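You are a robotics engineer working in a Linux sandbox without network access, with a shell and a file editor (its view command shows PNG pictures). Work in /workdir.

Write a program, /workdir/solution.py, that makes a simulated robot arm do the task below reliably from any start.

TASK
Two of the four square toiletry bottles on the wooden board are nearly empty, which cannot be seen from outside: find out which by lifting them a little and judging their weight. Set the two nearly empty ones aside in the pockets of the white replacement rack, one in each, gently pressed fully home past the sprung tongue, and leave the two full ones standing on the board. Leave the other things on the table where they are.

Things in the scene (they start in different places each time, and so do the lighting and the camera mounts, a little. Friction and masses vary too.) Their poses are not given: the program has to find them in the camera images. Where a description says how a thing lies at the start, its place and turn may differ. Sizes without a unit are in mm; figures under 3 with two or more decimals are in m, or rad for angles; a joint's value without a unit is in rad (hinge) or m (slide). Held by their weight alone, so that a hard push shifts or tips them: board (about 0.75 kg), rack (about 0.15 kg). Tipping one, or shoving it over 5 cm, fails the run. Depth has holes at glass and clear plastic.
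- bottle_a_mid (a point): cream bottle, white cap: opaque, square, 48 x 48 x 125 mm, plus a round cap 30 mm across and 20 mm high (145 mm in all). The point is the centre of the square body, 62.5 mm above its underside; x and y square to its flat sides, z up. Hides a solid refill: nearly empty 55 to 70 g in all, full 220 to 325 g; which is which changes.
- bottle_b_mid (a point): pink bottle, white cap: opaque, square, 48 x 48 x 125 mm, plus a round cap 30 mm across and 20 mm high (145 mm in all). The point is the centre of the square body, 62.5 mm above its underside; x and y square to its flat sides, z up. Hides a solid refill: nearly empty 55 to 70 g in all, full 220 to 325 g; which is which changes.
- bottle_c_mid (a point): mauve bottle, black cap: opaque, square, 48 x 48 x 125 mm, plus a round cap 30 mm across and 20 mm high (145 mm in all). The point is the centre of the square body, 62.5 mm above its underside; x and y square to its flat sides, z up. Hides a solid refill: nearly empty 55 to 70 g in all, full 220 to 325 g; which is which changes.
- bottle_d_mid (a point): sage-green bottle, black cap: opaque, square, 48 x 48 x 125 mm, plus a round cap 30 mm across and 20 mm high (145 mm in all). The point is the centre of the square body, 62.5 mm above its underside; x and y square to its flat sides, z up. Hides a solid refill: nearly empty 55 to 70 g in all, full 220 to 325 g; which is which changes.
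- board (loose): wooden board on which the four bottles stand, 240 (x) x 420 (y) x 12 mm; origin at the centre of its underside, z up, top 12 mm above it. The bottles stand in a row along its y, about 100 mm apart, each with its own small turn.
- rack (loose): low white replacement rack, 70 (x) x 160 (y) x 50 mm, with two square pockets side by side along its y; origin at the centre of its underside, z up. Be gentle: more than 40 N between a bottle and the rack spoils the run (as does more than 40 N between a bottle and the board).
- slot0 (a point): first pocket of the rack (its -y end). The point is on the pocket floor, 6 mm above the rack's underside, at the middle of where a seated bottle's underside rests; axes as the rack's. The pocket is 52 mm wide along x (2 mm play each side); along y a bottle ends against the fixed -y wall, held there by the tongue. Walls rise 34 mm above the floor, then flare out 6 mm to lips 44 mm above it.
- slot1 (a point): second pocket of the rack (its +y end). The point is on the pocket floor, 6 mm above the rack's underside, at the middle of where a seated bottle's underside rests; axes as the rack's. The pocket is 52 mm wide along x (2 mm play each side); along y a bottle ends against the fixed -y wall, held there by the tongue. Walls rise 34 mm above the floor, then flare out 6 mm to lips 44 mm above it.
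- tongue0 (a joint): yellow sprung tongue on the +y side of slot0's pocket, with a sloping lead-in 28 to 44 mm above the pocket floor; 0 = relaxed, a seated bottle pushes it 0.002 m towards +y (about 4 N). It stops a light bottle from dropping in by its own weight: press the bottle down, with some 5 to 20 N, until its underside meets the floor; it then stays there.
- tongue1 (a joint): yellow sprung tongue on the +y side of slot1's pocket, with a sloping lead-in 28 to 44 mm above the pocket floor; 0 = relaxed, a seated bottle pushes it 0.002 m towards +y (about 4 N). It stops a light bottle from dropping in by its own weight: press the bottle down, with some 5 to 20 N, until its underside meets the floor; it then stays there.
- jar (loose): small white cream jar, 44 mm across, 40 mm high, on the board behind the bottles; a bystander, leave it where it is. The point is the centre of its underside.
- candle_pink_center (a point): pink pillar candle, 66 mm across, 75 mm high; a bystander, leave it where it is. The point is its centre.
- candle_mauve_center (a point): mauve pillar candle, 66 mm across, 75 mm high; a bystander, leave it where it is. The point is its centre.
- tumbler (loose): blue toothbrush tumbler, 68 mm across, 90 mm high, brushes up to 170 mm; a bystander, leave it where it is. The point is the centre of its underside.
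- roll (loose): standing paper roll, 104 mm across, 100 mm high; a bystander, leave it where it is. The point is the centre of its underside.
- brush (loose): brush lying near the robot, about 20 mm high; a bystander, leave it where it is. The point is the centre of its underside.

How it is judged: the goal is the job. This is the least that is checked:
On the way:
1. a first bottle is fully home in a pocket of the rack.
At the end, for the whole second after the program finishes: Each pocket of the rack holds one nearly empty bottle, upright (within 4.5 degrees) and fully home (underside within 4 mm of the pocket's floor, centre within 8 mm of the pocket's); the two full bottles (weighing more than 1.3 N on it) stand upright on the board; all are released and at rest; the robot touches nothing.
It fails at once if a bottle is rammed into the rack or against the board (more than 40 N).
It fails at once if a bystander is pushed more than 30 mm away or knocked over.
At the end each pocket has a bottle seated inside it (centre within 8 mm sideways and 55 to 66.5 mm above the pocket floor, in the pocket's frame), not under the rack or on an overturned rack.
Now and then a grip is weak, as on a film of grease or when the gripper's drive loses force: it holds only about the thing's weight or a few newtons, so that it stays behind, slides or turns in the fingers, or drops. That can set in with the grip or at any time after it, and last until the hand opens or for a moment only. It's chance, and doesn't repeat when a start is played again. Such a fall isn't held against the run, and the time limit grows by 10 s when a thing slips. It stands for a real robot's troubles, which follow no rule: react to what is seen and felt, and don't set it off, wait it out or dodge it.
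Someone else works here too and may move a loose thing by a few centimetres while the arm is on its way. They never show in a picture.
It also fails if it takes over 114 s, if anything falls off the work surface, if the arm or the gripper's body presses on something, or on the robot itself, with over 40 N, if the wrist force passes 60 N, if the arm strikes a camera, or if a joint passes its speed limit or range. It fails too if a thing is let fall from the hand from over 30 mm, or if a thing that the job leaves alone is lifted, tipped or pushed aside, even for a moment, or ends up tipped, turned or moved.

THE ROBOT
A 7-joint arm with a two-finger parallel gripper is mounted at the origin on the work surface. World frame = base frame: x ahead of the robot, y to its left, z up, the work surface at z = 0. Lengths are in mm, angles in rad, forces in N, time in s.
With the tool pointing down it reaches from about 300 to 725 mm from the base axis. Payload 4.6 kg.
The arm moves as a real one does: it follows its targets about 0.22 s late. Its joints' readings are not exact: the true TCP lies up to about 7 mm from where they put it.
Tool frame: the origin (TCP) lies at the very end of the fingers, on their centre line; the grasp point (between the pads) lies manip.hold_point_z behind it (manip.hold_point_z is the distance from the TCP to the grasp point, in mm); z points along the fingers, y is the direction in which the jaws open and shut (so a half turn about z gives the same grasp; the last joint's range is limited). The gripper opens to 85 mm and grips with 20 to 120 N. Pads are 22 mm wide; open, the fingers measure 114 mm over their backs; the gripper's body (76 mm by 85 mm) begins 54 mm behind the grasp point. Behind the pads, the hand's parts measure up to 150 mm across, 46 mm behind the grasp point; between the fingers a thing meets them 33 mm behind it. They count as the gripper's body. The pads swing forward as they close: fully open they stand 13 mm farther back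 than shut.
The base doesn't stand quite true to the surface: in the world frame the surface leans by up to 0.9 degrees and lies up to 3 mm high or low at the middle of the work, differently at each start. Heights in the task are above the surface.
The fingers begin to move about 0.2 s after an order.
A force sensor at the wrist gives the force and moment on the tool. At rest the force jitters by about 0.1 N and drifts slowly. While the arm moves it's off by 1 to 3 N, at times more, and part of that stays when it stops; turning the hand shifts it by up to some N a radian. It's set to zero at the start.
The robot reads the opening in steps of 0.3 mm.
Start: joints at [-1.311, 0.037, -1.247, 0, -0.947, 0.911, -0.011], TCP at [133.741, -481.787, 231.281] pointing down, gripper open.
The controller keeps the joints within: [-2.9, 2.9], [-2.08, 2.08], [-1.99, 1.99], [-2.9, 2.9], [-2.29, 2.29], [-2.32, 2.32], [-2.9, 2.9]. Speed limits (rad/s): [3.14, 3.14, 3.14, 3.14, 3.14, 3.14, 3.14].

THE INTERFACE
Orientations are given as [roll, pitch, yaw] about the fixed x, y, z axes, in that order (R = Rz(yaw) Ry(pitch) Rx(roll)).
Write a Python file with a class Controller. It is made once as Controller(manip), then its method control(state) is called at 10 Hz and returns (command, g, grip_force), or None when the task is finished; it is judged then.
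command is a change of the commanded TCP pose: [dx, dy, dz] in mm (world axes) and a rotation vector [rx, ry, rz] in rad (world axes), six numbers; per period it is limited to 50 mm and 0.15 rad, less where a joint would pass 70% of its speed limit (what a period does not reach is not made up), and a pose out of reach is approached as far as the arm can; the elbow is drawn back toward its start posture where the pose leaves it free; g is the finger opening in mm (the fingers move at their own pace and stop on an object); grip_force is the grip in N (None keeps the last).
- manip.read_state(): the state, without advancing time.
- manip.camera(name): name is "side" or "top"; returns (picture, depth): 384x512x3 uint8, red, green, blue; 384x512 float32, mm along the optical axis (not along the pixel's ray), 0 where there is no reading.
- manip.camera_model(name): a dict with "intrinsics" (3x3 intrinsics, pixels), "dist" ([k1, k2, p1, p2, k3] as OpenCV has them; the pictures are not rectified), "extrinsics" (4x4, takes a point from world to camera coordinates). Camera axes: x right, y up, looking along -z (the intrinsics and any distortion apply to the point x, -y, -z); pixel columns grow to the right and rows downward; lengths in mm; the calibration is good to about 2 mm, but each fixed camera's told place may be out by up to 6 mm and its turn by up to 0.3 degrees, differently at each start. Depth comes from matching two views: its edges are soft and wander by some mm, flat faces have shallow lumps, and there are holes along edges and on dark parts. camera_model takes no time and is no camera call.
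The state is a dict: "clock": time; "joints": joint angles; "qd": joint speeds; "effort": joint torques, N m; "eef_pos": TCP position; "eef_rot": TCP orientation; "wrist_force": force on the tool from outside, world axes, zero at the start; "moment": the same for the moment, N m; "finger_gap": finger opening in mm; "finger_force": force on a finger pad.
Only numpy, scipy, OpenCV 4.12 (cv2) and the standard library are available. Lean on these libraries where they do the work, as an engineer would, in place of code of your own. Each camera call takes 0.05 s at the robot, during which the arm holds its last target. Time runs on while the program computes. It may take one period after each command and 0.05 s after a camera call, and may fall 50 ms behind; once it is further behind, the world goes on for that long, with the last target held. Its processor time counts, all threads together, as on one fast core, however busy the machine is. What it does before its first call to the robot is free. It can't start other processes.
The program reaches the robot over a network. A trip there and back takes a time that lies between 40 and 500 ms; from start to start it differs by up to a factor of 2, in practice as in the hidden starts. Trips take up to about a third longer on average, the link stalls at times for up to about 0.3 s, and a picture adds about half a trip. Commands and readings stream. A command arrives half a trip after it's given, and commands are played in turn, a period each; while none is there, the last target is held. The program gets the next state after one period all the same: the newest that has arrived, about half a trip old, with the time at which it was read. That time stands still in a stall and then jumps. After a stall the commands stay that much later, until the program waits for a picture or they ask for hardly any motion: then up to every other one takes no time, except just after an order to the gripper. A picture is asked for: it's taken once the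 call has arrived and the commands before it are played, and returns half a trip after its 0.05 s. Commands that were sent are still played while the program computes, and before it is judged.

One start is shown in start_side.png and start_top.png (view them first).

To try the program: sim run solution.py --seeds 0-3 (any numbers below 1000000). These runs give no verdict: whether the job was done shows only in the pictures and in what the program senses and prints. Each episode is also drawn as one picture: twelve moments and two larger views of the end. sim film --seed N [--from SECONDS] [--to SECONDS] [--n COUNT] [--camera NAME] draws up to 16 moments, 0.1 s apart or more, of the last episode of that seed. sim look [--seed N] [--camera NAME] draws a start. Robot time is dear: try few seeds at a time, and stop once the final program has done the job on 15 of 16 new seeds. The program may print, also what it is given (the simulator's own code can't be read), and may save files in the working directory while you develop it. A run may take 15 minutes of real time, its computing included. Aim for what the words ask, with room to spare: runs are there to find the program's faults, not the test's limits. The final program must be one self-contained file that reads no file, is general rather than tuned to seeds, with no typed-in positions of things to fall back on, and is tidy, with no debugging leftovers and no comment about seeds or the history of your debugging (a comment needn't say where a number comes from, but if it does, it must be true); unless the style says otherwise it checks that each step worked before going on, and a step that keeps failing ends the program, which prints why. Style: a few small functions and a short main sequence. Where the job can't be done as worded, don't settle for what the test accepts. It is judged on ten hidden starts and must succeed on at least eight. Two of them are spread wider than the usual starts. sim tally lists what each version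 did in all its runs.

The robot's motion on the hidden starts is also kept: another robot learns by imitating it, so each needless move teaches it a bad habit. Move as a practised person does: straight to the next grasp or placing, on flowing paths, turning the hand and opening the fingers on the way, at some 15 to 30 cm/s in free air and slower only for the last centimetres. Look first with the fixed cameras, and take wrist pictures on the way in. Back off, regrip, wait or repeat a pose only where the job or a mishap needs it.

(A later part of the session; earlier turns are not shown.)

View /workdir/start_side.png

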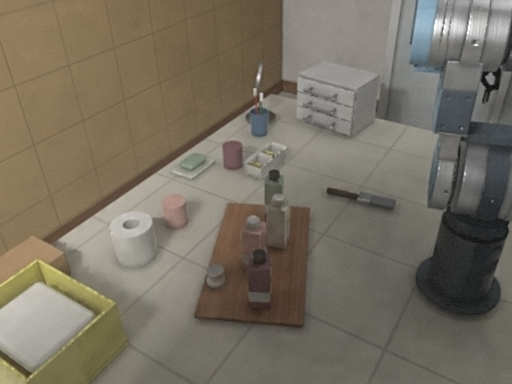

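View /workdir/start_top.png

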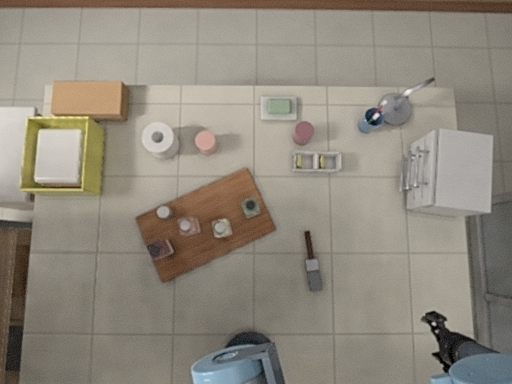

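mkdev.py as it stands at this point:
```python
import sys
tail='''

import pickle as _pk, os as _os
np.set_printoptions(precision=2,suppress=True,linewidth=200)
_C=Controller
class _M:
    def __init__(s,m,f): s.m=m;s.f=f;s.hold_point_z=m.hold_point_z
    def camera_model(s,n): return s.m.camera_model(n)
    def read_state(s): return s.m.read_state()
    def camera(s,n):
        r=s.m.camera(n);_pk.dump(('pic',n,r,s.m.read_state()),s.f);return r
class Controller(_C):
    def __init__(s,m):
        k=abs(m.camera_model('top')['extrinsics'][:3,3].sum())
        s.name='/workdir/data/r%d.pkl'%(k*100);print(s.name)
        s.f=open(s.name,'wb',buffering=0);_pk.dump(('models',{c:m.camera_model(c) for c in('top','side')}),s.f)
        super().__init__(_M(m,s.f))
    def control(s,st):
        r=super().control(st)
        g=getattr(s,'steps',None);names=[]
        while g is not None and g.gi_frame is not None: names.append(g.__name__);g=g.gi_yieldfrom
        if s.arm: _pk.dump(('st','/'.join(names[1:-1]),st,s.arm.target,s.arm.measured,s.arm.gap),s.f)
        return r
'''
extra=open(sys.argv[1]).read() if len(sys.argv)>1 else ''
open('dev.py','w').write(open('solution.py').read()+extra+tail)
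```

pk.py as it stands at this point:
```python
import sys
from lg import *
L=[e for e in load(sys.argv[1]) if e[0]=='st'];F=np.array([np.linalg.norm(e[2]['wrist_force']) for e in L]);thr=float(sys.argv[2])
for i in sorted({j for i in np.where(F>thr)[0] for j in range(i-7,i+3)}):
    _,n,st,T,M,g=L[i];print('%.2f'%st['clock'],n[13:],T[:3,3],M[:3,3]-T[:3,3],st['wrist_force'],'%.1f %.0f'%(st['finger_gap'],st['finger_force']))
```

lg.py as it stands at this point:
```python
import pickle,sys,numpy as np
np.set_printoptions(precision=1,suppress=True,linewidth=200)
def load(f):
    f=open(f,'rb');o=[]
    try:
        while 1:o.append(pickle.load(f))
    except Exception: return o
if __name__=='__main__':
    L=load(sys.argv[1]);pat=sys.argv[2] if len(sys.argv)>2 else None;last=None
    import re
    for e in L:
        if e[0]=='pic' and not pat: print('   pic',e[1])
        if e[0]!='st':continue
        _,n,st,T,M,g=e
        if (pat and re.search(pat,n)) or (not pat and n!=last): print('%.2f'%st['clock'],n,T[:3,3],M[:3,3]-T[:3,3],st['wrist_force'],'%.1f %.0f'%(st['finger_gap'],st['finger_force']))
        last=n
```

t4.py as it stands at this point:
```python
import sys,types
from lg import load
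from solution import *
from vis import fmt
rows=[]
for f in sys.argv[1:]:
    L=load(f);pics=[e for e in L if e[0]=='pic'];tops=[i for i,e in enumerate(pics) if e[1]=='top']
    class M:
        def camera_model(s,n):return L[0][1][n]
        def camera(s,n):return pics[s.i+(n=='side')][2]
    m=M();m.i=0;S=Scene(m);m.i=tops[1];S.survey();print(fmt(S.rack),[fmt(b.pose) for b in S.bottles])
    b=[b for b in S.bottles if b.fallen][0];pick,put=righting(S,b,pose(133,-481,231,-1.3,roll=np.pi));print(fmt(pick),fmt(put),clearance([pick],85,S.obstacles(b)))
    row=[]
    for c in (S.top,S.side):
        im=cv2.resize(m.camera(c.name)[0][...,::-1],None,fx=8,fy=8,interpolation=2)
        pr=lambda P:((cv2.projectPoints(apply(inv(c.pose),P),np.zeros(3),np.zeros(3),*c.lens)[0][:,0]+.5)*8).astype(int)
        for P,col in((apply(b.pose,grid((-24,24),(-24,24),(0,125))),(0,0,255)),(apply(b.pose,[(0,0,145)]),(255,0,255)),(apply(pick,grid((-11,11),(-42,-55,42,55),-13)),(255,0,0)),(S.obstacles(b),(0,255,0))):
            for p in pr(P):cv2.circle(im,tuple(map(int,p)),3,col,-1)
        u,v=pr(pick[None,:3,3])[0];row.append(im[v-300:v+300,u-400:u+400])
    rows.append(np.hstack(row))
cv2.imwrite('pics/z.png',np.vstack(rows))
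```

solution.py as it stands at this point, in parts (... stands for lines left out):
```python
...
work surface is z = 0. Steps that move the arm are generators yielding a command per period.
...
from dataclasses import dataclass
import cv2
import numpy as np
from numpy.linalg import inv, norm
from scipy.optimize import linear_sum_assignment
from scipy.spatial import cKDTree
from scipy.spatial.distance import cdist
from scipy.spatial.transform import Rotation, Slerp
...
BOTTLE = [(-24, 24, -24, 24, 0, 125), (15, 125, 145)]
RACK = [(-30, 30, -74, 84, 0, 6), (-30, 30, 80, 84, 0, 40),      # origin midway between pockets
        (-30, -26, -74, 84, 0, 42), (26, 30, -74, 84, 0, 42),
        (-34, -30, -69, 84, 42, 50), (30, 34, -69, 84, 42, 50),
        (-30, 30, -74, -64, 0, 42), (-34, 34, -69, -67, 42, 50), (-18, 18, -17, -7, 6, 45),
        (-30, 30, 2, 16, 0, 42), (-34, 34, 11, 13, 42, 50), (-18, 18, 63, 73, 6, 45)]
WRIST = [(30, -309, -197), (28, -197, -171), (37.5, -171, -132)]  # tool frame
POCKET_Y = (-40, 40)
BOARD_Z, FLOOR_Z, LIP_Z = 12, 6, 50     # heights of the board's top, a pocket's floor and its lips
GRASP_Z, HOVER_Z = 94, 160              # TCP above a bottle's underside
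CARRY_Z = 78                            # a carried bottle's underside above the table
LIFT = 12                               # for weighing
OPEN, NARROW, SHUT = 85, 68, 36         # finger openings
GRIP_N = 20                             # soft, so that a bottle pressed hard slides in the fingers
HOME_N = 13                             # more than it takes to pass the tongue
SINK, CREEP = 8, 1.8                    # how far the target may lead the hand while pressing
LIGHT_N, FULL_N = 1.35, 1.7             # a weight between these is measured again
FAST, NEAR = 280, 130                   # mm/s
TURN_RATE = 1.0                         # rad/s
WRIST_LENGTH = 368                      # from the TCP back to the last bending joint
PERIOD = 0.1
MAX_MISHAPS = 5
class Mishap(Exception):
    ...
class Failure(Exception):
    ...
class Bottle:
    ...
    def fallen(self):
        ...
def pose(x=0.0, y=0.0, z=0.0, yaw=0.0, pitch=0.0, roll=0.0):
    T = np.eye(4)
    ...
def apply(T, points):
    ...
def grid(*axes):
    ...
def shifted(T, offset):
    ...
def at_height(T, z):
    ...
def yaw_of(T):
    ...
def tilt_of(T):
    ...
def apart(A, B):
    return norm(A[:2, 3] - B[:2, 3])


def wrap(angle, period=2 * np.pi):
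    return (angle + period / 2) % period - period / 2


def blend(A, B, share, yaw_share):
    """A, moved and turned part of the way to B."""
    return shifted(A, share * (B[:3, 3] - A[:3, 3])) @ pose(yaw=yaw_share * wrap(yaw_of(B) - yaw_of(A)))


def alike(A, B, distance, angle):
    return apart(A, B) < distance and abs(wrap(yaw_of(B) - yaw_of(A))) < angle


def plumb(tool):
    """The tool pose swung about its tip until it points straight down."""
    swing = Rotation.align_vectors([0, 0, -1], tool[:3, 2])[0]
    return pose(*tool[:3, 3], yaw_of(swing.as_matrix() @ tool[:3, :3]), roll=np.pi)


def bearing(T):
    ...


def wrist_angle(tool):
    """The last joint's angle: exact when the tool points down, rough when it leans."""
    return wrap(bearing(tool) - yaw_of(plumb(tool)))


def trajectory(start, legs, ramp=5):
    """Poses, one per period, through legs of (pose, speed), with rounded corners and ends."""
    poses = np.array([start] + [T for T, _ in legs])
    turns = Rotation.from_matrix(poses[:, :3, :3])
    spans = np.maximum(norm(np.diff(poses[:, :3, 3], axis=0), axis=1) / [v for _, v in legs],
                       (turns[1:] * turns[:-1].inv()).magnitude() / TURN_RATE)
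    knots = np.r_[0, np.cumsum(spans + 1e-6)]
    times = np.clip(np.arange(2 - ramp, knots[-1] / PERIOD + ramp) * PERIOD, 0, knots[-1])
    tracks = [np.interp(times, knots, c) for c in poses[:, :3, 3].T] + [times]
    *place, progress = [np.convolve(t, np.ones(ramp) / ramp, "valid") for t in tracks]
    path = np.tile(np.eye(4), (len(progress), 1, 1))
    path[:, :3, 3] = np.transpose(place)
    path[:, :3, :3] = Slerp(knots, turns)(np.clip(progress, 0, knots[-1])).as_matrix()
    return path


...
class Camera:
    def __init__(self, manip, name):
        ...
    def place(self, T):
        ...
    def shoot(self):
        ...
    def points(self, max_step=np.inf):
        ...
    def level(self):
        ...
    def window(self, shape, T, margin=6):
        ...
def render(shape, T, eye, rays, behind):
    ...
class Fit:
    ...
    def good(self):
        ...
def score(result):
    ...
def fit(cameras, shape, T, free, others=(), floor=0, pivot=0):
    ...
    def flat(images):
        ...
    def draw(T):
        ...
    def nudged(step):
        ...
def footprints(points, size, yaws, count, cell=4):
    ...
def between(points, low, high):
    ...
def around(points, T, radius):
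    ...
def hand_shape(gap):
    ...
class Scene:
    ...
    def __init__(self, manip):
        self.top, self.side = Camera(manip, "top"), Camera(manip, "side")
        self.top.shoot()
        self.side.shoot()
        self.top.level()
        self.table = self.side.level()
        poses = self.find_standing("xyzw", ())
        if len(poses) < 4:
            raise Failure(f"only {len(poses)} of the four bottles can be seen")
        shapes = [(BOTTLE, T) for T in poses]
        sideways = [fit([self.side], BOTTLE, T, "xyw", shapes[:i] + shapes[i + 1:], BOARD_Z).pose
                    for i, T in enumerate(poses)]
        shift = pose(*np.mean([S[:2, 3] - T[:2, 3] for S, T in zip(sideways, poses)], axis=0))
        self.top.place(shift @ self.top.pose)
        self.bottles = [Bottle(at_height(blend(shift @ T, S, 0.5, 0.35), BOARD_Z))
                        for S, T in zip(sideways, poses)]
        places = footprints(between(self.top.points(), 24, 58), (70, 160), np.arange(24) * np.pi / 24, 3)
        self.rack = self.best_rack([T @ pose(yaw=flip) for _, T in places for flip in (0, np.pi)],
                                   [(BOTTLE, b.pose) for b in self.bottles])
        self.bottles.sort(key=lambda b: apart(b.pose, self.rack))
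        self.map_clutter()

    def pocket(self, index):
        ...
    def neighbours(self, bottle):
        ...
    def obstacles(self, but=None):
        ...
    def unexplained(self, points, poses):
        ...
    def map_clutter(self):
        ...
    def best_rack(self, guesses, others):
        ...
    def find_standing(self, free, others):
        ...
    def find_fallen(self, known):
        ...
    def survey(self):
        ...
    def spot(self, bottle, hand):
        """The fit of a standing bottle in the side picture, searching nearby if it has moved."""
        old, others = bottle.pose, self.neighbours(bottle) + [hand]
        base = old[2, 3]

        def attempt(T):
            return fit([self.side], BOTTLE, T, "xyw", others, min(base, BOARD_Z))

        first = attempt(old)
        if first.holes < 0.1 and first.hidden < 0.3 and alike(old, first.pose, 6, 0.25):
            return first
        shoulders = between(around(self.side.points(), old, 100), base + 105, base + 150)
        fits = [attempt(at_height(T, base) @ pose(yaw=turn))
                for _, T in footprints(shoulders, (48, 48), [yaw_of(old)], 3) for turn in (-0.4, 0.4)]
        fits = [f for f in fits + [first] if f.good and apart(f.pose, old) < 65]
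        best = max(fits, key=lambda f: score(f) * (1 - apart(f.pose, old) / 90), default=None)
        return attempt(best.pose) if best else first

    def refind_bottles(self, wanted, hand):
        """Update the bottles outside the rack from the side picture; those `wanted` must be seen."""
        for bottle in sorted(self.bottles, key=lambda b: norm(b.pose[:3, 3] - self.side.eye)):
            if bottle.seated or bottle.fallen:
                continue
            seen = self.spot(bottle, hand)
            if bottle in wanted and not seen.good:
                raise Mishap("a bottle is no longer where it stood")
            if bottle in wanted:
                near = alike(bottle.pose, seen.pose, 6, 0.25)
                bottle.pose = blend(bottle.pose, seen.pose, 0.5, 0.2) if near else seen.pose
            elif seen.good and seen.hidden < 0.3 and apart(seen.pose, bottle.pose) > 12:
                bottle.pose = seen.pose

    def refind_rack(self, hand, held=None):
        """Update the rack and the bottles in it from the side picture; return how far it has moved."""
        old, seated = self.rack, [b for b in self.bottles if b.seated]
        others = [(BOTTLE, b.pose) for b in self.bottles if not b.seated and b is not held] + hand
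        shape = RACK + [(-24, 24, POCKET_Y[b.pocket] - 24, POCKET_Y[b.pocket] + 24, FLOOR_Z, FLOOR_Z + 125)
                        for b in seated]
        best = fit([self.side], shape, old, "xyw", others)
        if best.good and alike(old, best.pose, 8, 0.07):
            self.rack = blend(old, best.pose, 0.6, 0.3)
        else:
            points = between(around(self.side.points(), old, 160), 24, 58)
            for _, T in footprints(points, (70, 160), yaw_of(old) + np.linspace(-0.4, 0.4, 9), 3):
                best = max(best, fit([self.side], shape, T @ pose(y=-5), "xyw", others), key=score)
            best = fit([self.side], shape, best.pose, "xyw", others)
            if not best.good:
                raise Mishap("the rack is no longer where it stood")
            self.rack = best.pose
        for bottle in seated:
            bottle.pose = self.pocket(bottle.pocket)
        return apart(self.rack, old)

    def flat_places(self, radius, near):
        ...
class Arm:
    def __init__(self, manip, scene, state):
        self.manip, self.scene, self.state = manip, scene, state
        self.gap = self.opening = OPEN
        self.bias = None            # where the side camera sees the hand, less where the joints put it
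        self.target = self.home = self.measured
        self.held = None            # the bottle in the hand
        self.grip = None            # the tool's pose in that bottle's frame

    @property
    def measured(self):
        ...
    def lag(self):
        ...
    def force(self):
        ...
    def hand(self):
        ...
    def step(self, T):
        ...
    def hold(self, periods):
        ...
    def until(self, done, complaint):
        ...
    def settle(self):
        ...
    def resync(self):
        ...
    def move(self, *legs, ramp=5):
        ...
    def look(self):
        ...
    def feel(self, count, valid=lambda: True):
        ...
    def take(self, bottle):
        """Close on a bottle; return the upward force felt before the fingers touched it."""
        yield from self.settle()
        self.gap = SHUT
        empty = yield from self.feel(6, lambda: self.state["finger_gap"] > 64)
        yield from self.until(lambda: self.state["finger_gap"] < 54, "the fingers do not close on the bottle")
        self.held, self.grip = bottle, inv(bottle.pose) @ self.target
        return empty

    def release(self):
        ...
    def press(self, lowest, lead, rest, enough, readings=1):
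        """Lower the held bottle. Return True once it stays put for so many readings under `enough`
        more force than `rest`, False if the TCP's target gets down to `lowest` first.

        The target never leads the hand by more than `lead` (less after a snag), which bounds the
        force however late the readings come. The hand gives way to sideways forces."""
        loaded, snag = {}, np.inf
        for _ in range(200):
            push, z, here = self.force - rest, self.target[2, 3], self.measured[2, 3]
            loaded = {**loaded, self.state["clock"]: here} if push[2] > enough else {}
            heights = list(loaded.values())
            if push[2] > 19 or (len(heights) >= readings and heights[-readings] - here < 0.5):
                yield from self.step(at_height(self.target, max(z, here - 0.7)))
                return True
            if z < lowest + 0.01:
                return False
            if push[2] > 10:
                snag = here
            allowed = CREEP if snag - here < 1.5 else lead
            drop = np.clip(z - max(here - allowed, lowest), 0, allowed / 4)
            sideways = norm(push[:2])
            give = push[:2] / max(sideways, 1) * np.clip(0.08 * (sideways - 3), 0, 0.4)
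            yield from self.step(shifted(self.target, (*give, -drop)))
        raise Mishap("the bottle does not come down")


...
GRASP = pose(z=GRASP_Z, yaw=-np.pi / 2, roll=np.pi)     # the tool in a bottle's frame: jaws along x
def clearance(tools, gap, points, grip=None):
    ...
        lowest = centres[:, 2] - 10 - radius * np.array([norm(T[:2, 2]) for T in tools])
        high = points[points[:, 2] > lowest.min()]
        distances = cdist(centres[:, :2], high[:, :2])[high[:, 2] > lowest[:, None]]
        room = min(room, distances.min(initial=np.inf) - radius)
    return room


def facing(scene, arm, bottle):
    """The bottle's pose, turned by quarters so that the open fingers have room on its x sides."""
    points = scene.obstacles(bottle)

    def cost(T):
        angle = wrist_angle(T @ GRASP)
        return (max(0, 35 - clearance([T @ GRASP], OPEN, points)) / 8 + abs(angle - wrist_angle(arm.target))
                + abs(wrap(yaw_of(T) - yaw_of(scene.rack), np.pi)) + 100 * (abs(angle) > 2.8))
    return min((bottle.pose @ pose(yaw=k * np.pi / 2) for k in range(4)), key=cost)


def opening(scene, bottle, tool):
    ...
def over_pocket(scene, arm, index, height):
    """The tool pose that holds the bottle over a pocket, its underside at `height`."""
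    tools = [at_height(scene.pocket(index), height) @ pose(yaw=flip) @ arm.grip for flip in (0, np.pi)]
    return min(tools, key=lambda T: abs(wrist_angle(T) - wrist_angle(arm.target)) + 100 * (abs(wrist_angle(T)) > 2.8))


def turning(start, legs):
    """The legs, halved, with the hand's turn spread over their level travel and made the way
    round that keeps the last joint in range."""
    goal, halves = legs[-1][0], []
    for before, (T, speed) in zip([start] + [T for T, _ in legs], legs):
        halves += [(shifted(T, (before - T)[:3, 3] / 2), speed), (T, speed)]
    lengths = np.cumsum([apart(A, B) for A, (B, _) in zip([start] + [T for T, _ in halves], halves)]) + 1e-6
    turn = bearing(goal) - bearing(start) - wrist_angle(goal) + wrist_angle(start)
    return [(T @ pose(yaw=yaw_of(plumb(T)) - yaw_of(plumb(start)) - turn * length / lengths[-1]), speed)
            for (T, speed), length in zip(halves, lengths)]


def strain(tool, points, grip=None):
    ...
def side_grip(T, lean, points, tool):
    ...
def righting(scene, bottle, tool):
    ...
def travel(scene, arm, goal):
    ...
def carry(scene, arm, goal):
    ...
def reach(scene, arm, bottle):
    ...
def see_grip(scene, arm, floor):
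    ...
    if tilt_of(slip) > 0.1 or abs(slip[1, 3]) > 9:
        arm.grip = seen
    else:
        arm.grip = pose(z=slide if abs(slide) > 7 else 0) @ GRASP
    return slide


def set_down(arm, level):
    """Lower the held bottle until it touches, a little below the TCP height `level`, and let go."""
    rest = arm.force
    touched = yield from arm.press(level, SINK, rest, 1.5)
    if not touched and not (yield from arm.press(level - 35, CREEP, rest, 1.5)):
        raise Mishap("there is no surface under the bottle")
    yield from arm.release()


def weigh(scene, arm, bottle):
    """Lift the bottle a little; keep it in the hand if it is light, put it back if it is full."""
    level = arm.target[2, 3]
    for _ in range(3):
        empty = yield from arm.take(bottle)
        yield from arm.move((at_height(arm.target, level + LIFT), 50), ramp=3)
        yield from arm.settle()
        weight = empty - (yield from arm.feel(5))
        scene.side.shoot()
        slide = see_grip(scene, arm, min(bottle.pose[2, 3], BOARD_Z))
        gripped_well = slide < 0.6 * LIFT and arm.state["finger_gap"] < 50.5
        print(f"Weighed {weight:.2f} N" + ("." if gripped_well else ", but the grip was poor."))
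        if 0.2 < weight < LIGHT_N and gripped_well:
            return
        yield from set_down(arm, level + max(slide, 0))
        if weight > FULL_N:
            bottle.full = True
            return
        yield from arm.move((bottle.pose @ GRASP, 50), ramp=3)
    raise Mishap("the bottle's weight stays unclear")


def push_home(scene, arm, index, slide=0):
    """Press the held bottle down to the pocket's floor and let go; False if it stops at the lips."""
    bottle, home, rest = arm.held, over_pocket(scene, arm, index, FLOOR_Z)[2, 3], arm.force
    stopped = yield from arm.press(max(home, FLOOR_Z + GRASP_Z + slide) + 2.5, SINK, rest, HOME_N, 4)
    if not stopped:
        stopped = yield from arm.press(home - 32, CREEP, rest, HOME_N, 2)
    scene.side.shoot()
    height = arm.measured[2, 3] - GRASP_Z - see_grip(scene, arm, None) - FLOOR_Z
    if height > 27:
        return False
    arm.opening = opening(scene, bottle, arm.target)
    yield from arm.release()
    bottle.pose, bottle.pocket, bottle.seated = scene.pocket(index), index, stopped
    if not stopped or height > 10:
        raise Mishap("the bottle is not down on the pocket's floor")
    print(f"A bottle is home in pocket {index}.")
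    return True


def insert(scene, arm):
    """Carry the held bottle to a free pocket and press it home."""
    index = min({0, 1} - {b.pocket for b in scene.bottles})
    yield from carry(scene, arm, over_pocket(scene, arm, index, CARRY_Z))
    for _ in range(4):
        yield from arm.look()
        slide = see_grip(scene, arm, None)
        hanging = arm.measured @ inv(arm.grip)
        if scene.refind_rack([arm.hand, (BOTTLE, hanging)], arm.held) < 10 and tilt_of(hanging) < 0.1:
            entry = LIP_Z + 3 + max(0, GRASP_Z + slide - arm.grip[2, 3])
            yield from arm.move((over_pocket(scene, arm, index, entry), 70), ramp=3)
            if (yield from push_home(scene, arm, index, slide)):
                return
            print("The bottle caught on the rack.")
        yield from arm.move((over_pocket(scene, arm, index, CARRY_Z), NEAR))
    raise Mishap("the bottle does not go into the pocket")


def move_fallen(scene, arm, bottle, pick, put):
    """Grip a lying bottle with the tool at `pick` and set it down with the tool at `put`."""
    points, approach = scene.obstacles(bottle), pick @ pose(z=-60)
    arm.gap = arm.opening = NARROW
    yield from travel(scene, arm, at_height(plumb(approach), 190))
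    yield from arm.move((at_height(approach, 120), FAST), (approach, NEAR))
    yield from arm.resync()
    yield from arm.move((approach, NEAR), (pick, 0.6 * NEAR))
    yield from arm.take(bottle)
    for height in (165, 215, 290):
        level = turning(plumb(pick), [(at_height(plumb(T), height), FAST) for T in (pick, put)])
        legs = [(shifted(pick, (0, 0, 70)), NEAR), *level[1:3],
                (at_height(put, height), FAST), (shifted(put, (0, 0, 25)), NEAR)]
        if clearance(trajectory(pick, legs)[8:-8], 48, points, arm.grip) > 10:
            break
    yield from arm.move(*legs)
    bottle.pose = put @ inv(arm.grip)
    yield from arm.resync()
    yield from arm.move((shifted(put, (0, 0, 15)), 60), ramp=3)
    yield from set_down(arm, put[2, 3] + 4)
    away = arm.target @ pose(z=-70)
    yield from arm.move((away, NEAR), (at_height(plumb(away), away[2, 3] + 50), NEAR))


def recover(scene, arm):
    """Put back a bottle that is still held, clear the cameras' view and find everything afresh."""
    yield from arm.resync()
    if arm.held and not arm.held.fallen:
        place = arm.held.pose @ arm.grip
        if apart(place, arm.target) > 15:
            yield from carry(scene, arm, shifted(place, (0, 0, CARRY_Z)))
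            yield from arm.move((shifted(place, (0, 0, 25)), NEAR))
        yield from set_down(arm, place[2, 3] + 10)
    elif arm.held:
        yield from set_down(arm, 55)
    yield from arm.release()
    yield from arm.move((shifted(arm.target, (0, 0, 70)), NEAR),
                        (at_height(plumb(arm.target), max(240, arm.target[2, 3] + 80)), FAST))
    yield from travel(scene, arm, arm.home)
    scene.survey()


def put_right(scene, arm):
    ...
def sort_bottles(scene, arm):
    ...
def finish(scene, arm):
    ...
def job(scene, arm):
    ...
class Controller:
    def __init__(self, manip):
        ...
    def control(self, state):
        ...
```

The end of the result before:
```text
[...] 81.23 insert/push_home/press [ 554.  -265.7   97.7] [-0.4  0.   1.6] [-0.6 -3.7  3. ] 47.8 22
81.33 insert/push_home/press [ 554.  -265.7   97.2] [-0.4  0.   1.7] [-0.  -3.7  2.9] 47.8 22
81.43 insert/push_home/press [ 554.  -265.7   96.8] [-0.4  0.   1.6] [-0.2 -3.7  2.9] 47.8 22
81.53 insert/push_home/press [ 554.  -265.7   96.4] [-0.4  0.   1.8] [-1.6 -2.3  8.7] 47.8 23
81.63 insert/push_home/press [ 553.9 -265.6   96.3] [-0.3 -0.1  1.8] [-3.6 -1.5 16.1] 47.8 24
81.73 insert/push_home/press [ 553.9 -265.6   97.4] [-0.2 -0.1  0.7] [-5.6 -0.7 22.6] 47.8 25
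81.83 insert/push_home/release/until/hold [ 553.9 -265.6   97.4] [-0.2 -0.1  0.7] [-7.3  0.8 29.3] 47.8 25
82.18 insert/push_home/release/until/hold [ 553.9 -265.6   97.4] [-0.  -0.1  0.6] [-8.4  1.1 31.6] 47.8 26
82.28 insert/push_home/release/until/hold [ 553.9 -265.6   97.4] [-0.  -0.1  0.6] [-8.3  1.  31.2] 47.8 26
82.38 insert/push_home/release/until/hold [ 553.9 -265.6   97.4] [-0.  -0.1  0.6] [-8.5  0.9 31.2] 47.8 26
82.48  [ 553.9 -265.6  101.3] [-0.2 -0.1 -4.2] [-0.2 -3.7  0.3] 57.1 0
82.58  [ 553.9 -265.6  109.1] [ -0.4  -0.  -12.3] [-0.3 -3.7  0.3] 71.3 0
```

```bash
cd /workdir; python3 - <<'E'
s=open('solution.py').read()
def rep(a,b):
    global s
    assert s.count(a)==1,a
    s=s.replace(a,b)
rep("SINK, CREEP = 8, 1.8","SINK, CREEP = 8, 1.3");rep("LIFT = 12","LIFT = 15")
rep("slide < 0.6 * LIFT","slide < 0.55 * LIFT")
rep("for _ in range(200):","for _ in range(250):")
rep("max(z, here - 0.7)","max(z, here + 0.2)")
rep("rest, HOME_N, 2)","rest, HOME_N)");rep("slide) + 2.5, SINK","slide) + 3, SINK")
# yaw comes from the top view
rep("blend(shift @ T, S, 0.5, 0.35)","blend(shift @ T, S, 0.5, 0)")
rep('''sideways = [fit([self.side], BOTTLE, T, "xyw",''','''sideways = [fit([self.side], BOTTLE, T, "xy",''')
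rep('''        """The fit of a standing bottle in the side picture, searching nearby if it has moved."""''',
'''        """The fit of a standing bottle in the side picture, searching nearby if it has moved.
        Its turn is kept: the side view tells it poorly, and the fingers square the bottle."""''')
rep('''BOTTLE, T, "xyw", others, min(base, BOARD_Z))''','''BOTTLE, T, "xy", others, min(base, BOARD_Z))''')
rep("alike(old, first.pose, 6, 0.25)","apart(old, first.pose) < 6")
rep('''        fits = [attempt(at_height(T, base) @ pose(yaw=turn))
                for _, T in footprints(shoulders, (48, 48), [yaw_of(old)], 3) for turn in (-0.4, 0.4)]
''','''        fits = [attempt(at_height(T, base)) for _, T in footprints(shoulders, (48, 48), [yaw_of(old)], 3)]
''')
rep('''                near = alike(bottle.pose, seen.pose, 6, 0.25)
                bottle.pose = blend(bottle.pose, seen.pose, 0.5, 0.2) if near else seen.pose
''','''                bottle.pose = blend(bottle.pose, seen.pose, 0.5 if apart(bottle.pose, seen.pose) < 6 else 1)
''')
rep("S, 0.5, 0)","S, 0.5)");rep("def blend(A, B, share, yaw_share):","def blend(A, B, share, yaw_share=0):")
rep('''def alike(A, B, distance, angle):
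    return apart(A, B) < distance and abs(wrap(yaw_of(B) - yaw_of(A))) < angle


''','')
rep("alike(old, best.pose, 8, 0.07)","apart(old, best.pose) < 8 and abs(wrap(yaw_of(best.pose) - yaw_of(old))) < 0.07")
# least turn of the hand
rep('''def trajectory(''','''def turn_between(A, B):
    """The hand's turn about the vertical from tool pose A to B that keeps the last joint in range."""
    return bearing(B) - bearing(A) - wrist_angle(B) + wrist_angle(A)


def trajectory(''')
rep("turn = bearing(goal) - bearing(start) - wrist_angle(goal) + wrist_angle(start)","turn = turn_between(start, goal)")
rep('''        angle = wrist_angle(T @ GRASP)
        return (max(0, 35 - clearance([T @ GRASP], OPEN, points)) / 8 + abs(angle - wrist_angle(arm.target))
                + abs(wrap(yaw_of(T) - yaw_of(scene.rack), np.pi)) + 100 * (abs(angle) > 2.8))
''','''        return (max(0, 35 - clearance([T @ GRASP], OPEN, points)) / 8 + turn_cost(arm, T @ GRASP)
                + abs(wrap(yaw_of(T) - yaw_of(scene.rack), np.pi)))
''')
rep("key=lambda T: abs(wrist_angle(T) - wrist_angle(arm.target)) + 100 * (abs(wrist_angle(T)) > 2.8))","key=lambda T: turn_cost(arm, T))")
rep("def facing(",'''def turn_cost(arm, tool):
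    return abs(turn_between(arm.target, tool)) + 100 * (abs(wrist_angle(tool)) > 2.8)


def facing(''')
rep('''    """The legs, halved, with the hand's turn spread over their level travel and made the way
    round that keeps the last joint in range."""''','''    """The legs, halved, with the hand's turn spread over their level travel."""''')
# second opinion on the weight
rep('''        self.grip = None ''','''        self.empty = None           # the upward force felt just before gripping it
        self.grip = None ''')
rep('''"""Close on a bottle; return the upward force felt before the fingers touched it."""''','''"""Close on a bottle, noting the force felt before the fingers touch it."""''')
rep("        empty = yield from self.feel(6","        self.empty = yield from self.feel(6")
rep("        return empty\n","")
rep("empty = yield from arm.take(bottle)","yield from arm.take(bottle)")
rep("weight = empty - ","weight = arm.empty - ")
rep('''        slide = see_grip(scene, arm, None)
        hanging''','''        if arm.empty - arm.force[2] > FULL_N + 0.3:
            raise Mishap("the carried bottle feels too heavy")
        slide = see_grip(scene, arm, None)
        hanging''')
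rep('''        self.empty = None           # the upward force felt just before gripping it
        self.grip = None            # the tool's pose in that bottle's frame
''','''        self.grip = None            # the tool's pose in that bottle's frame
        self.empty = None           # the upward force felt just before gripping it
''')
open('solution.py','w').write(s)
E
OMP_NUM_THREADS=1 python3 t6.py data/r168307.pkl data/r169900.pkl data/r171643.pkl data/r170215.pkl data/r172601.pkl data/r173355.pkl | head -4; python3 mkdev.py; sim run dev.py --seeds 106; python3 pk.py data/r173355.pkl 13
```

```text
one 60 lost 0 pos [1.8 2.  2.3 2.3 2.3 3.1 3.2 3.4] yaw [13.1 13.2 13.3 13.4 13.5 13.7 13.8 14.1] others [1.7 1.7 1.8 1.8 1.8 2.  2.3 2.3 2.3 3.1 3.2 3.4]
all 60 lost 0 pos [1.8 2.2 2.2 2.2 2.3 3.2 3.3 3.4] yaw [4.  4.1 4.2 4.3 4.3 4.4 4.4 4.6] others [ 2.3  2.3  2.4  2.7  2.8  2.9  3.2  3.3  3.4  3.9  9.6 11. ]
rack 65 lost 0 pos [1.3 1.3 1.3 1.4 1.5 1.5 1.5 1.6] yaw [1.7 1.8 1.8 2.5 2.5 2.5 2.5 2.5] others [0. 0. 0. 0. 0. 0. 0. 0. 0. 0. 0. 0.]
none 20 lost 0 pos [0.5 0.7 0.7 0.8 0.9 0.9 1.1 1.6] yaw [0. 0. 0. 0. 0. 0. 0. 0.] others [0.4 0.4 0.5 0.5 0.5 0.7 0.7 0.8 0.9 0.9 1.1 1.6]
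seed 106: ran (47.61 s, 1.32 s of it while the program computed)
  peaks (forces smoothed over 0.04 s; joint_speed as a share of its limit): {'wrist_N': 16.91, 'joint_speed': 0.23}
  printed:
    /workdir/data/r173355.pkl
    Weighed 0.79 N.
    A bottle is home in pocket 0.
    Weighed 2.69 N.
    Weighed 0.88 N.
    A bottle is home in pocket 1.
    Done: both light bottles are home.
seed 106 drawn, picture: /workdir/pics/film_43_106.png
1 run
16.99 insert/push_home/press [ 563.3 -345.6   98.3] [ 0.  -0.2  1.3] [ 0.1 -0.5  2.6] 47.8 21
17.09 insert/push_home/press [ 563.3 -345.6   98.1] [ 0.  -0.2  1.3] [ 0.1 -0.6  2.7] 47.8 21
17.18 insert/push_home/press [ 563.3 -345.6   97.9] [ 0.  -0.2  1.3] [ 0.2 -0.4  2.4] 47.8 21
17.28 insert/push_home/press [ 563.3 -345.6   97.7] [ 0.  -0.2  1.3] [ 0.2 -0.2  2.6] 47.8 21
17.39 insert/push_home/press [ 563.3 -345.6   97.4] [ 0.  -0.2  1.3] [-0.4 -0.1  4.6] 47.8 21
17.49 insert/push_home/press [ 563.3 -345.6   97.4] [ 0.  -0.2  1.3] [-1.1  0.5  7.7] 47.8 22
17.59 insert/push_home/press [ 563.3 -345.6   97.4] [ 0.  -0.2  1.3] [-1.7  0.6 10.2] 47.8 22
17.69 insert/push_home/press [ 563.3 -345.6   98.8] [ 0.1 -0.2 -0.2] [-3.1  1.2 13.3] 47.8 22
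17.79 insert/push_home/release/until/hold [ 563.3 -345.6   98.8] [ 0.1 -0.2 -0.2] [-3.5  1.4 15.4] 47.8 22
18.15 insert/push_home/release/until/hold [ 563.3 -345.6   98.8] [ 0.  -0.2 -0.2] [-2.4  0.9 15. ] 47.8 22
18.25 insert/push_home/release/until/hold [ 563.3 -345.6   98.8] [ 0.  -0.2 -0.2] [-1.6  0.5 13.2] 47.8 22
18.35 insert/push_home/release/until/hold [ 563.3 -345.6   98.8] [ 0.  -0.2 -0.2] [-1.5  0.7 12.2] 47.8 22
18.45 reach/travel/move [ 563.3 -345.6  102.7] [-0.2 -0.1 -4.3] [0.1 0.2 0.1] 57.1 0
43.24 insert/push_home/press [ 550.9 -264.9   97. ] [ 0.4 -0.4  1.3] [ 0.6 -1.2  9.4] 47.8 20
43.34 insert/push_home/press [ 550.9 -264.9   96.9] [ 0.5 -0.4  1.3] [ 2.3 -0.5  8.9] 47.8 20
43.44 insert/push_home/press [ 550.9 -264.9   96.9] [ 0.6 -0.4  1.3] [ 1.3 -0.7 10.5] 47.8 20
43.54 insert/push_home/press [ 550.9 -264.9   96.9] [ 0.7 -0.4  1.3] [ 1.  -0.3  8.7] 47.8 20
43.64 insert/push_home/press [ 550.9 -264.9   96.8] [ 0.8 -0.4  1.3] [ 1.5  0.  11.1] 47.8 20
43.73 insert/push_home/press [ 550.9 -264.9   96.8] [ 0.8 -0.4  1.3] [ 1.4 -0.3 11.5] 47.8 20
43.84 insert/push_home/press [ 550.9 -264.9   96.8] [ 0.8 -0.4  1.3] [ 1.3 -0.1 12.3] 47.8 20
43.94 insert/push_home/press [ 550.9 -264.9   98.3] [ 0.8 -0.4 -0.2] [ 1.3  0.  12.9] 47.8 20
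44.04 insert/push_home/release/until/hold [ 550.9 -264.9   98.3] [ 0.9 -0.4 -0.3] [ 1.8  0.5 11.7] 47.8 20
44.42 insert/push_home/release/until/hold [ 550.9 -264.9   98.3] [ 0.9 -0.4 -0.3] [ 1.8  0.5 11.8] 47.8 20
```

```bash
cd /workdir; sim run solution.py --seeds 200-207 | grep -v drawn
```

```text
seed 200: ran (48.73 s, 1.03 s of it while the program computed)
  peaks (forces smoothed over 0.04 s; joint_speed as a share of its limit): {'wrist_N': 16.92, 'joint_speed': 0.29}
  printed:
    Weighed 0.90 N.
    A bottle is home in pocket 0.
    Weighed 3.17 N.
    Weighed 0.79 N.
    A bottle is home in pocket 1.
    Done: both light bottles are home.
seed 201: ran (67.54 s, 0.8 s of it while the program computed)
  peaks (forces smoothed over 0.04 s; joint_speed as a share of its limit): {'wrist_N': 15.93, 'joint_speed': 0.25}
  printed:
    Weighed 2.62 N.
    Weighed 2.97 N.
    Weighed 0.96 N.
    A bottle is home in pocket 0.
    Weighed 0.19 N, but the grip was poor.
    At 63 s: there is no surface under the bottle.
    At 64 s: there is no surface under the bottle.
    At 64 s: there is no surface under the bottle.
    At 65 s: there is no surface under the bottle.
    At 65 s: there is no surface under the bottle.
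    At 66 s: there is no surface under the bottle.
    Stopped: too many steps went wrong.
seed 202: ran (58.22 s, 1.02 s of it while the program computed)
  peaks (forces smoothed over 0.04 s; joint_speed as a share of its limit): {'wrist_N': 13.94, 'joint_speed': 0.25}
  printed:
    Weighed 2.81 N.
    Weighed 0.81 N.
    A bottle is home in pocket 0.
    Weighed 2.62 N.
    Weighed 1.08 N.
    A bottle is home in pocket 1.
    Done: both light bottles are home.
seed 203: ran (50.55 s, 1.38 s of it while the program computed)
  peaks (forces smoothed over 0.04 s; joint_speed as a share of its limit): {'wrist_N': 18.59, 'joint_speed': 0.3}; upsets: ['rack was moved 23 mm at 18.6 s']
  printed:
    Weighed 3.16 N.
    Weighed 0.70 N.
    A bottle is home in pocket 0.
    Weighed 0.94 N.
    A bottle is home in pocket 1.
    Done: both light bottles are home.
seed 204: ran (54.67 s, 1.2 s of it while the program computed)
  peaks (forces smoothed over 0.04 s; joint_speed as a share of its limit): {'wrist_N': 18.0, 'joint_speed': 0.25}
  printed:
    Weighed 3.18 N.
    Weighed 2.87 N.
    Weighed 0.91 N.
    A bottle is home in pocket 0.
    Weighed 0.76 N.
    A bottle is home in pocket 1.
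    Done: both light bottles are home.
seed 205: ran (59.28 s, 1.39 s of it while the program computed)
  peaks (forces smoothed over 0.04 s; joint_speed as a share of its limit): {'wrist_N': 20.24, 'joint_speed': 0.2}; upsets: ['rack was moved 21 mm at 3.1 s']
  printed:
    Weighed 0.83 N.
    A bottle is home in pocket 0.
    Weighed 2.62 N.
    Weighed 2.79 N.
    Weighed 0.79 N.
    A bottle is home in pocket 1.
    Done: both light bottles are home.
seed 206: ran (52.58 s, 1.2 s of it while the program computed)
  peaks (forces smoothed over 0.04 s; joint_speed as a share of its limit): {'wrist_N': 21.4, 'joint_speed': 0.31}
  printed:
    Weighed 0.86 N.
    A bottle is home in pocket 0.
    Weighed 2.68 N.
    Weighed 3.39 N.
    Weighed 0.64 N.
    A bottle is home in pocket 1.
    Done: both light bottles are home.
seed 207: ran (56.18 s, 1.72 s of it while the program computed)
  peaks (forces smoothed over 0.04 s; joint_speed as a share of its limit): {'wrist_N': 17.19, 'joint_speed': 0.26}; upsets: ['rack was moved 16 mm at 17.6 s']
  printed:
    Weighed 2.97 N.
    Weighed 0.80 N.
    A bottle is home in pocket 0.
    Weighed 2.73 N.
    Weighed 0.70 N.
    A bottle is home in pocket 1.
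    Done: both light bottles are home.
8 run
```

```bash
cd /workdir; python3 - <<'E'
s=open('solution.py').read()
def rep(a,b):
    global s
    assert s.count(a)==1,a
    s=s.replace(a,b)
def cut(a,b,new):
    global s
    i=s.index(a);j=s.index(b,i);s=s[:i]+new+s[j:]
cut("def set_down","def weigh",'''def set_down(arm, level, doubt):
    """Lower the held bottle until it touches, at most `doubt` below the TCP height `level`, and
    let go. In a weak grip the touch is not felt, as the bottle just slides up the fingers."""
    rest = arm.force
    if not (yield from arm.press(level, SINK, rest, 1.5)):
        yield from arm.press(level - doubt, CREEP, rest, 1.5)
    yield from arm.release()


''')
rep("level + max(slide, 0))","level + max(slide, 0), 5)")
rep("put[2, 3] + 4)","put[2, 3] + 4, 12)")
rep("place[2, 3] + 10)","place[2, 3] + 10, 16)")
rep("set_down(arm, 55)","set_down(arm, 55, 28)")
open('solution.py','w').write(s)
E
python3 mkdev.py x_slip.py; sim run dev.py --seeds 201 | grep -v drawn; cat > x_slack.py <<'E'

_step=Arm.step;_slack=[True];_k=[0]
def step(self,T):
    for c,g,f in _step(self,T):
        if g!=SHUT and _k[0]>0: _slack[0]=False
        if g==SHUT:_k[0]=1
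        yield c,(52 if g==SHUT and _slack[0] else g),f
Arm.step=step
E
cat x_drop.py >> x_slack.py; python3 mkdev.py x_slack.py; sim run dev.py --seeds 207 | grep -v drawn
```

```text
seed 201: ran (82.33 s, 1.61 s of it while the program computed)
  peaks (forces smoothed over 0.04 s; joint_speed as a share of its limit): {'wrist_N': 32.59, 'joint_speed': 0.25}
  printed:
    /workdir/data/r167689.pkl
    Weighed 0.57 N, but the grip was poor.
    Weighed 2.52 N.
    Weighed 2.85 N.
    Weighed 0.84 N.
    A bottle is home in pocket 0.
    Weighed 0.75 N.
    The bottle caught on the rack.
    A bottle is home in pocket 1.
    Done: both light bottles are home.
1 run
seed 207: ran (111.89 s, 4.32 s of it while the program computed)
  peaks (forces smoothed over 0.04 s; joint_speed as a share of its limit): {'wrist_N': 23.96, 'joint_speed': 0.49}; upsets: ['rack was moved 16 mm at 21.9 s']
  printed:
    /workdir/data/r170002.pkl
    Weighed 0.40 N, but the grip was poor.
    Weighed 2.82 N.
    Weighed 0.87 N.
    At 26 s: TEST drop.
    At 37 s: the bottle is not between the fingers.
    Weighed 0.63 N.
    A bottle is home in pocket 0.
    Weighed 2.76 N.
    Weighed 0.79 N.
    A bottle is home in pocket 1.
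    Done: both light bottles are home.
1 run
```

```bash
cd /workdir; python3 lg.py data/r170002.pkl 'move_fallen|recover' | sed 's/sort_bottles.//' | awk '$1>34.5 && $1<37.6' ; python3 t4.py data/r170002.pkl; python3 lg.py data/r170002.pkl | awk '$1>36 && $1<80' | grep -v pic | cut -c1-75
```

View /workdir/pics/z.png

```text
34.55 put_right/move_fallen/move [ 377.4 -252.2   84.8] [ 0.1 -0.1  1.5] [-0.2  0.8 -0.1] 68.1 0
34.65 put_right/move_fallen/move [ 377.4 -252.1   81.8] [-0.  -0.   4.5] [ 0.1  0.8 -0.1] 68.1 0
34.75 put_right/move_fallen/move [ 377.3 -252.    77.2] [ 0.  -0.1  9.2] [-0.3  1.   0.3] 68.1 0
34.85 put_right/move_fallen/move [ 377.2 -252.    71. ] [ 0.1 -0.1 15.2] [-0.2  0.9  0. ] 68.1 0
34.94 put_right/move_fallen/move [ 377.1 -251.9   63.3] [ 0.1 -0.2 22.1] [-0.3  0.9 -0.1] 68.1 0
35.05 put_right/move_fallen/move [ 377.  -251.8   55.5] [-0.2  0.1 27.8] [-0.2  1.1  0.2] 68.1 0
35.15 put_right/move_fallen/move [ 377.  -251.8   47.7] [-0.  -0.  31.8] [-0.5  0.5  0.6] 68.1 0
35.25 put_right/move_fallen/move [ 376.9 -251.7   40.3] [-0.  -0.  33.8] [-0.4  0.5  0.1] 68.1 0
35.35 put_right/move_fallen/move [ 376.9 -251.7   34.5] [-0.1  0.  32.9] [-0.3  1.1 -0.7] 68.1 0
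35.45 put_right/move_fallen/move [ 376.9 -251.7   30.3] [-0.1  0.1 29.8] [ 0.3  0.8 -0. ] 68.1 0
35.55 put_right/move_fallen/move [ 376.9 -251.6   27.6] [-0.2  0.1 25. ] [-0.4  0.8  0.1] 68.1 0
35.65 put_right/move_fallen/move [ 376.9 -251.6   26.4] [-0.2  0.1 18.8] [-0.3  0.9  0.6] 68.1 0
35.75 put_right/move_fallen/take/settle/until/hold [ 376.9 -251.6   26.4] [-0.3  0.2 12.5] [-0.2  0.8 -0.2] 68.1 0
35.85 put_right/move_fallen/take/settle/until/hold [ 376.9 -251.6   26.4] [-0.3  0.2  7.5] [ 0.   0.7 -0.4] 68.1 0
35.95 put_right/move_fallen/take/settle/until/hold [ 376.9 -251.6   26.4] [-0.3  0.2  4. ] [-0.1  0.9  0. ] 68.1 0
36.05 put_right/move_fallen/take/settle/until/hold [ 376.9 -251.6   26.4] [-0.3  0.3  1.9] [-0.1  1.1  0.1] 68.1 0
36.15 put_right/move_fallen/take/feel/hold [ 376.9 -251.6   26.4] [-0.3  0.3  0.9] [-0.4  1.2  0.1] 68.1 0
36.25 put_right/move_fallen/take/feel/hold [ 376.9 -251.6   26.4] [-0.2  0.2  0.5] [-0.1  1.1  0.2] 68.1 0
36.35 put_right/move_fallen/take/feel/hold [ 376.9 -251.6   26.4] [-0.1  0.1  0.3] [-0.3  1.   0.1] 68.1 0
36.45 put_right/move_fallen/take/feel/hold [ 376.9 -251.6   26.4] [0.  0.  0.1] [-0.2  0.8 -0. ] 68.1 0
36.55 put_right/move_fallen/take/until/hold [ 376.9 -251.6   26.4] [-0.2  0.2 -0.1] [-0.2  0.9  0. ] 62.2 0
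36.65 put_right/move_fallen/move [ 376.9 -251.6   29. ] [-0.3  0.2 -2.7] [-1.9  1.9 23. ] 47.8 20
36.75 put_right/move_fallen/move [ 376.9 -251.6   34.2] [-0.2  0.2 -7.7] [-0.9  0.7  2.9] 47.5 20
36.85 put_right/move_fallen/move [ 376.9 -251.6   42. ] [ -0.2   0.2 -15.5] [-0.2  0.8  1.5] 47.5 23
36.95 put_right/move_fallen/move [ 376.9 -251.6   52.4] [ -0.4   0.3 -25.7] [ 0.1  0.7 -0.3] 48.1 2
37.05 put_right/move_fallen/move [ 376.9 -251.6   65.4] [ -0.6   0.5 -37.4] [-0.1  0.8 -0.3] 48.1 1
37.15 put_right/move_fallen/move [ 376.9 -251.6   80.3] [ -0.5   0.3 -48.2] [-0.4  0.8 -0.2] 48.1 1
37.25 put_right/move_fallen/move [ 376.9 -251.6   98.1] [ -0.5   0.3 -59.4] [-0.1  1.6 -1. ] 48.1 1
37.35 put_right/move_fallen/move [ 376.6 -252.2  118. ] [ -0.1   0.6 -70.3] [0.  0.5 0. ] 44.6 0
37.45 recover/resync/hold [ 376.6 -252.2  118. ] [ -0.    0.5 -58.9] [-0.7  0.7  0.2] 36.0 0
37.55 recover/resync/hold [ 376.6 -252.2  118. ] [  0.    0.3 -45.2] [-0.6  1.5  0.4] 36.0 0
(598.6 -225.7 0.0 | 0.0 0.0 13.1) ['(474.6 -272.9 21.8 | -89.6 -0.3 77.7)', '(485.9 64.6 12.0 | 0.0 0.0 18.1)', '(428.5 257.3 12.0 | 0.0 0.0 6.7)', '(372.0 351.6 12.0 | 0.0 0.0 6.6)']
(376.9 -251.6 26.4 | -179.7 0.4 -12.3) (300.8 -396.0 28.0 | 180.0 0.0 40.9) 25.512510016936893
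36.15 put_right/move_fallen/take/feel/hold [ 376.9 -251.6   26.4] [-0.3  0.
36.55 put_right/move_fallen/take/until/hold [ 376.9 -251.6   26.4] [-0.2  0
36.65 put_right/move_fallen/move [ 376.9 -251.6   29. ] [-0.3  0.2 -2.7] [-
37.45 recover/resync/hold [ 376.6 -252.2  118. ] [ -0.    0.5 -58.9] [-0.7 
38.05 recover/move [ 376.4 -251.7  119.6] [-0.   0.  -2.6] [-0.1  0.5 -0. ]
39.25 recover/travel/move [ 372.3 -255.5  239.7] [  4.4   3.3 -28.4] [-0.2 
40.95 put_right/move_fallen/travel/move [ 135.3 -477.9  223.3] [18.3 17.6  
44.25 put_right/move_fallen/move [ 378.3 -249.2  184.4] [-24.3 -22.7  10.1]
45.25 put_right/move_fallen/resync/hold [ 378.3 -249.2   86.7] [ 0.1  0.  1
45.85 put_right/move_fallen/move [ 378.3 -249.4   86.3] [-0.  -0.1  1.7] [-
47.05 put_right/move_fallen/take/settle/until/hold [ 378.  -248.8   26.7] [
47.35 put_right/move_fallen/take/feel/hold [ 378.  -248.8   26.7] [-0.   0.
47.75 put_right/move_fallen/take/until/hold [ 378.  -248.8   26.7] [ 0.   0
47.85 put_right/move_fallen/move [ 378.  -248.8   29.3] [ 0.1  0.  -2.7] [-
50.85 put_right/move_fallen/resync/hold [ 300.8 -396.    53. ] [ 0.1  0.1 2
51.45 put_right/move_fallen/move [ 300.8 -396.    51.1] [-0. -0.  2.] [-1.1
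51.85 put_right/move_fallen/set_down/press [ 300.8 -396.    43. ] [-0.  -0.
53.25 put_right/move_fallen/set_down/release/until/hold [ 300.8 -396.    32
53.75 put_right/move_fallen/move [ 300.8 -396.    34.6] [-0.1 -0.1 -3.5] [-
55.15 put_right/move_fallen/travel/move [ 297.7 -398.7  155.7] [  3.3   2.6
55.85 put_right/move_fallen/move [ 268.8 -423.7  188.2] [ 13.3  11.3 -13.7]
57.45 put_right/move_fallen/resync/hold [ 268.8 -423.7   74. ] [-0.2  0.  1
58.05 put_right/move_fallen/move [ 269.6 -423.1   72.8] [-0.8 -0.7  1.1] [-
59.25 put_right/move_fallen/take/settle/until/hold [ 300.8 -396.    31.5] [
59.55 put_right/move_fallen/take/feel/hold [ 300.8 -396.    31.5] [-0.9 -0.
59.95 put_right/move_fallen/take/until/hold [ 300.8 -396.    31.5] [-0.1 -0
60.05 put_right/move_fallen/move [ 300.8 -396.    34.1] [-0.1 -0.3 -2.8] [-
63.15 put_right/move_fallen/resync/hold [ 378.8 -368.5  125. ] [-1.1  0.3 1
63.75 put_right/move_fallen/move [ 378.7 -368.3  122.9] [-0.  0.  2.] [-0.8
64.15 put_right/move_fallen/set_down/press [ 378.8 -368.5  115. ] [-0.2  0.
67.65 put_right/move_fallen/set_down/release/until/hold [ 378.8 -368.5   97
68.15 put_right/move_fallen/move [ 379.7 -366.9   99.6] [-0.9 -1.6 -2.4] [-
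69.95 sort_bottles/reach/travel/move [ 401.2 -329.7  194.2] [ 1.5  6.4 -6.4
70.65 sort_bottles/reach/look/hold [ 375. -375.  160.] [12.9 22.2 16.8] [-1
70.95 sort_bottles/reach/move [ 376.8 -373.3  156.2] [0.9 0.8 3.3] [-1.6  1
72.35 sort_bottles/weigh/take/settle/until/hold [ 373.2 -375.7   94. ] [ 0.
72.75 sort_bottles/weigh/take/feel/hold [ 373.2 -375.7   94. ] [-0.  -0.   
73.25 sort_bottles/weigh/take/until/hold [ 373.2 -375.7   94. ] [ 0.1 -0.  
73.35 sort_bottles/weigh/move [ 373.2 -375.7   95.7] [ 0.1 -0.1 -1.8] [-1.4
73.95 sort_bottles/weigh/settle/until/hold [ 373.2 -375.7  109. ] [ 0.  -0.
74.25 sort_bottles/weigh/feel/hold [ 373.2 -375.7  109. ] [-0.  -0.1 -1. ] 
74.65 sort_bottles/insert/insert/carry/move [ 375.4 -374.7  112.1] [-2.3 -1
76.57 sort_bottles/insert/insert/look/hold [ 608.5 -266.6  172. ] [-35.7 -1
76.87 sort_bottles/insert/insert/move [ 608.1 -266.9  170.2] [-0.8 -0.6  2.
77.82 sort_bottles/insert/insert/push_home/press [ 608.5 -264.9  149.6] [-0
```

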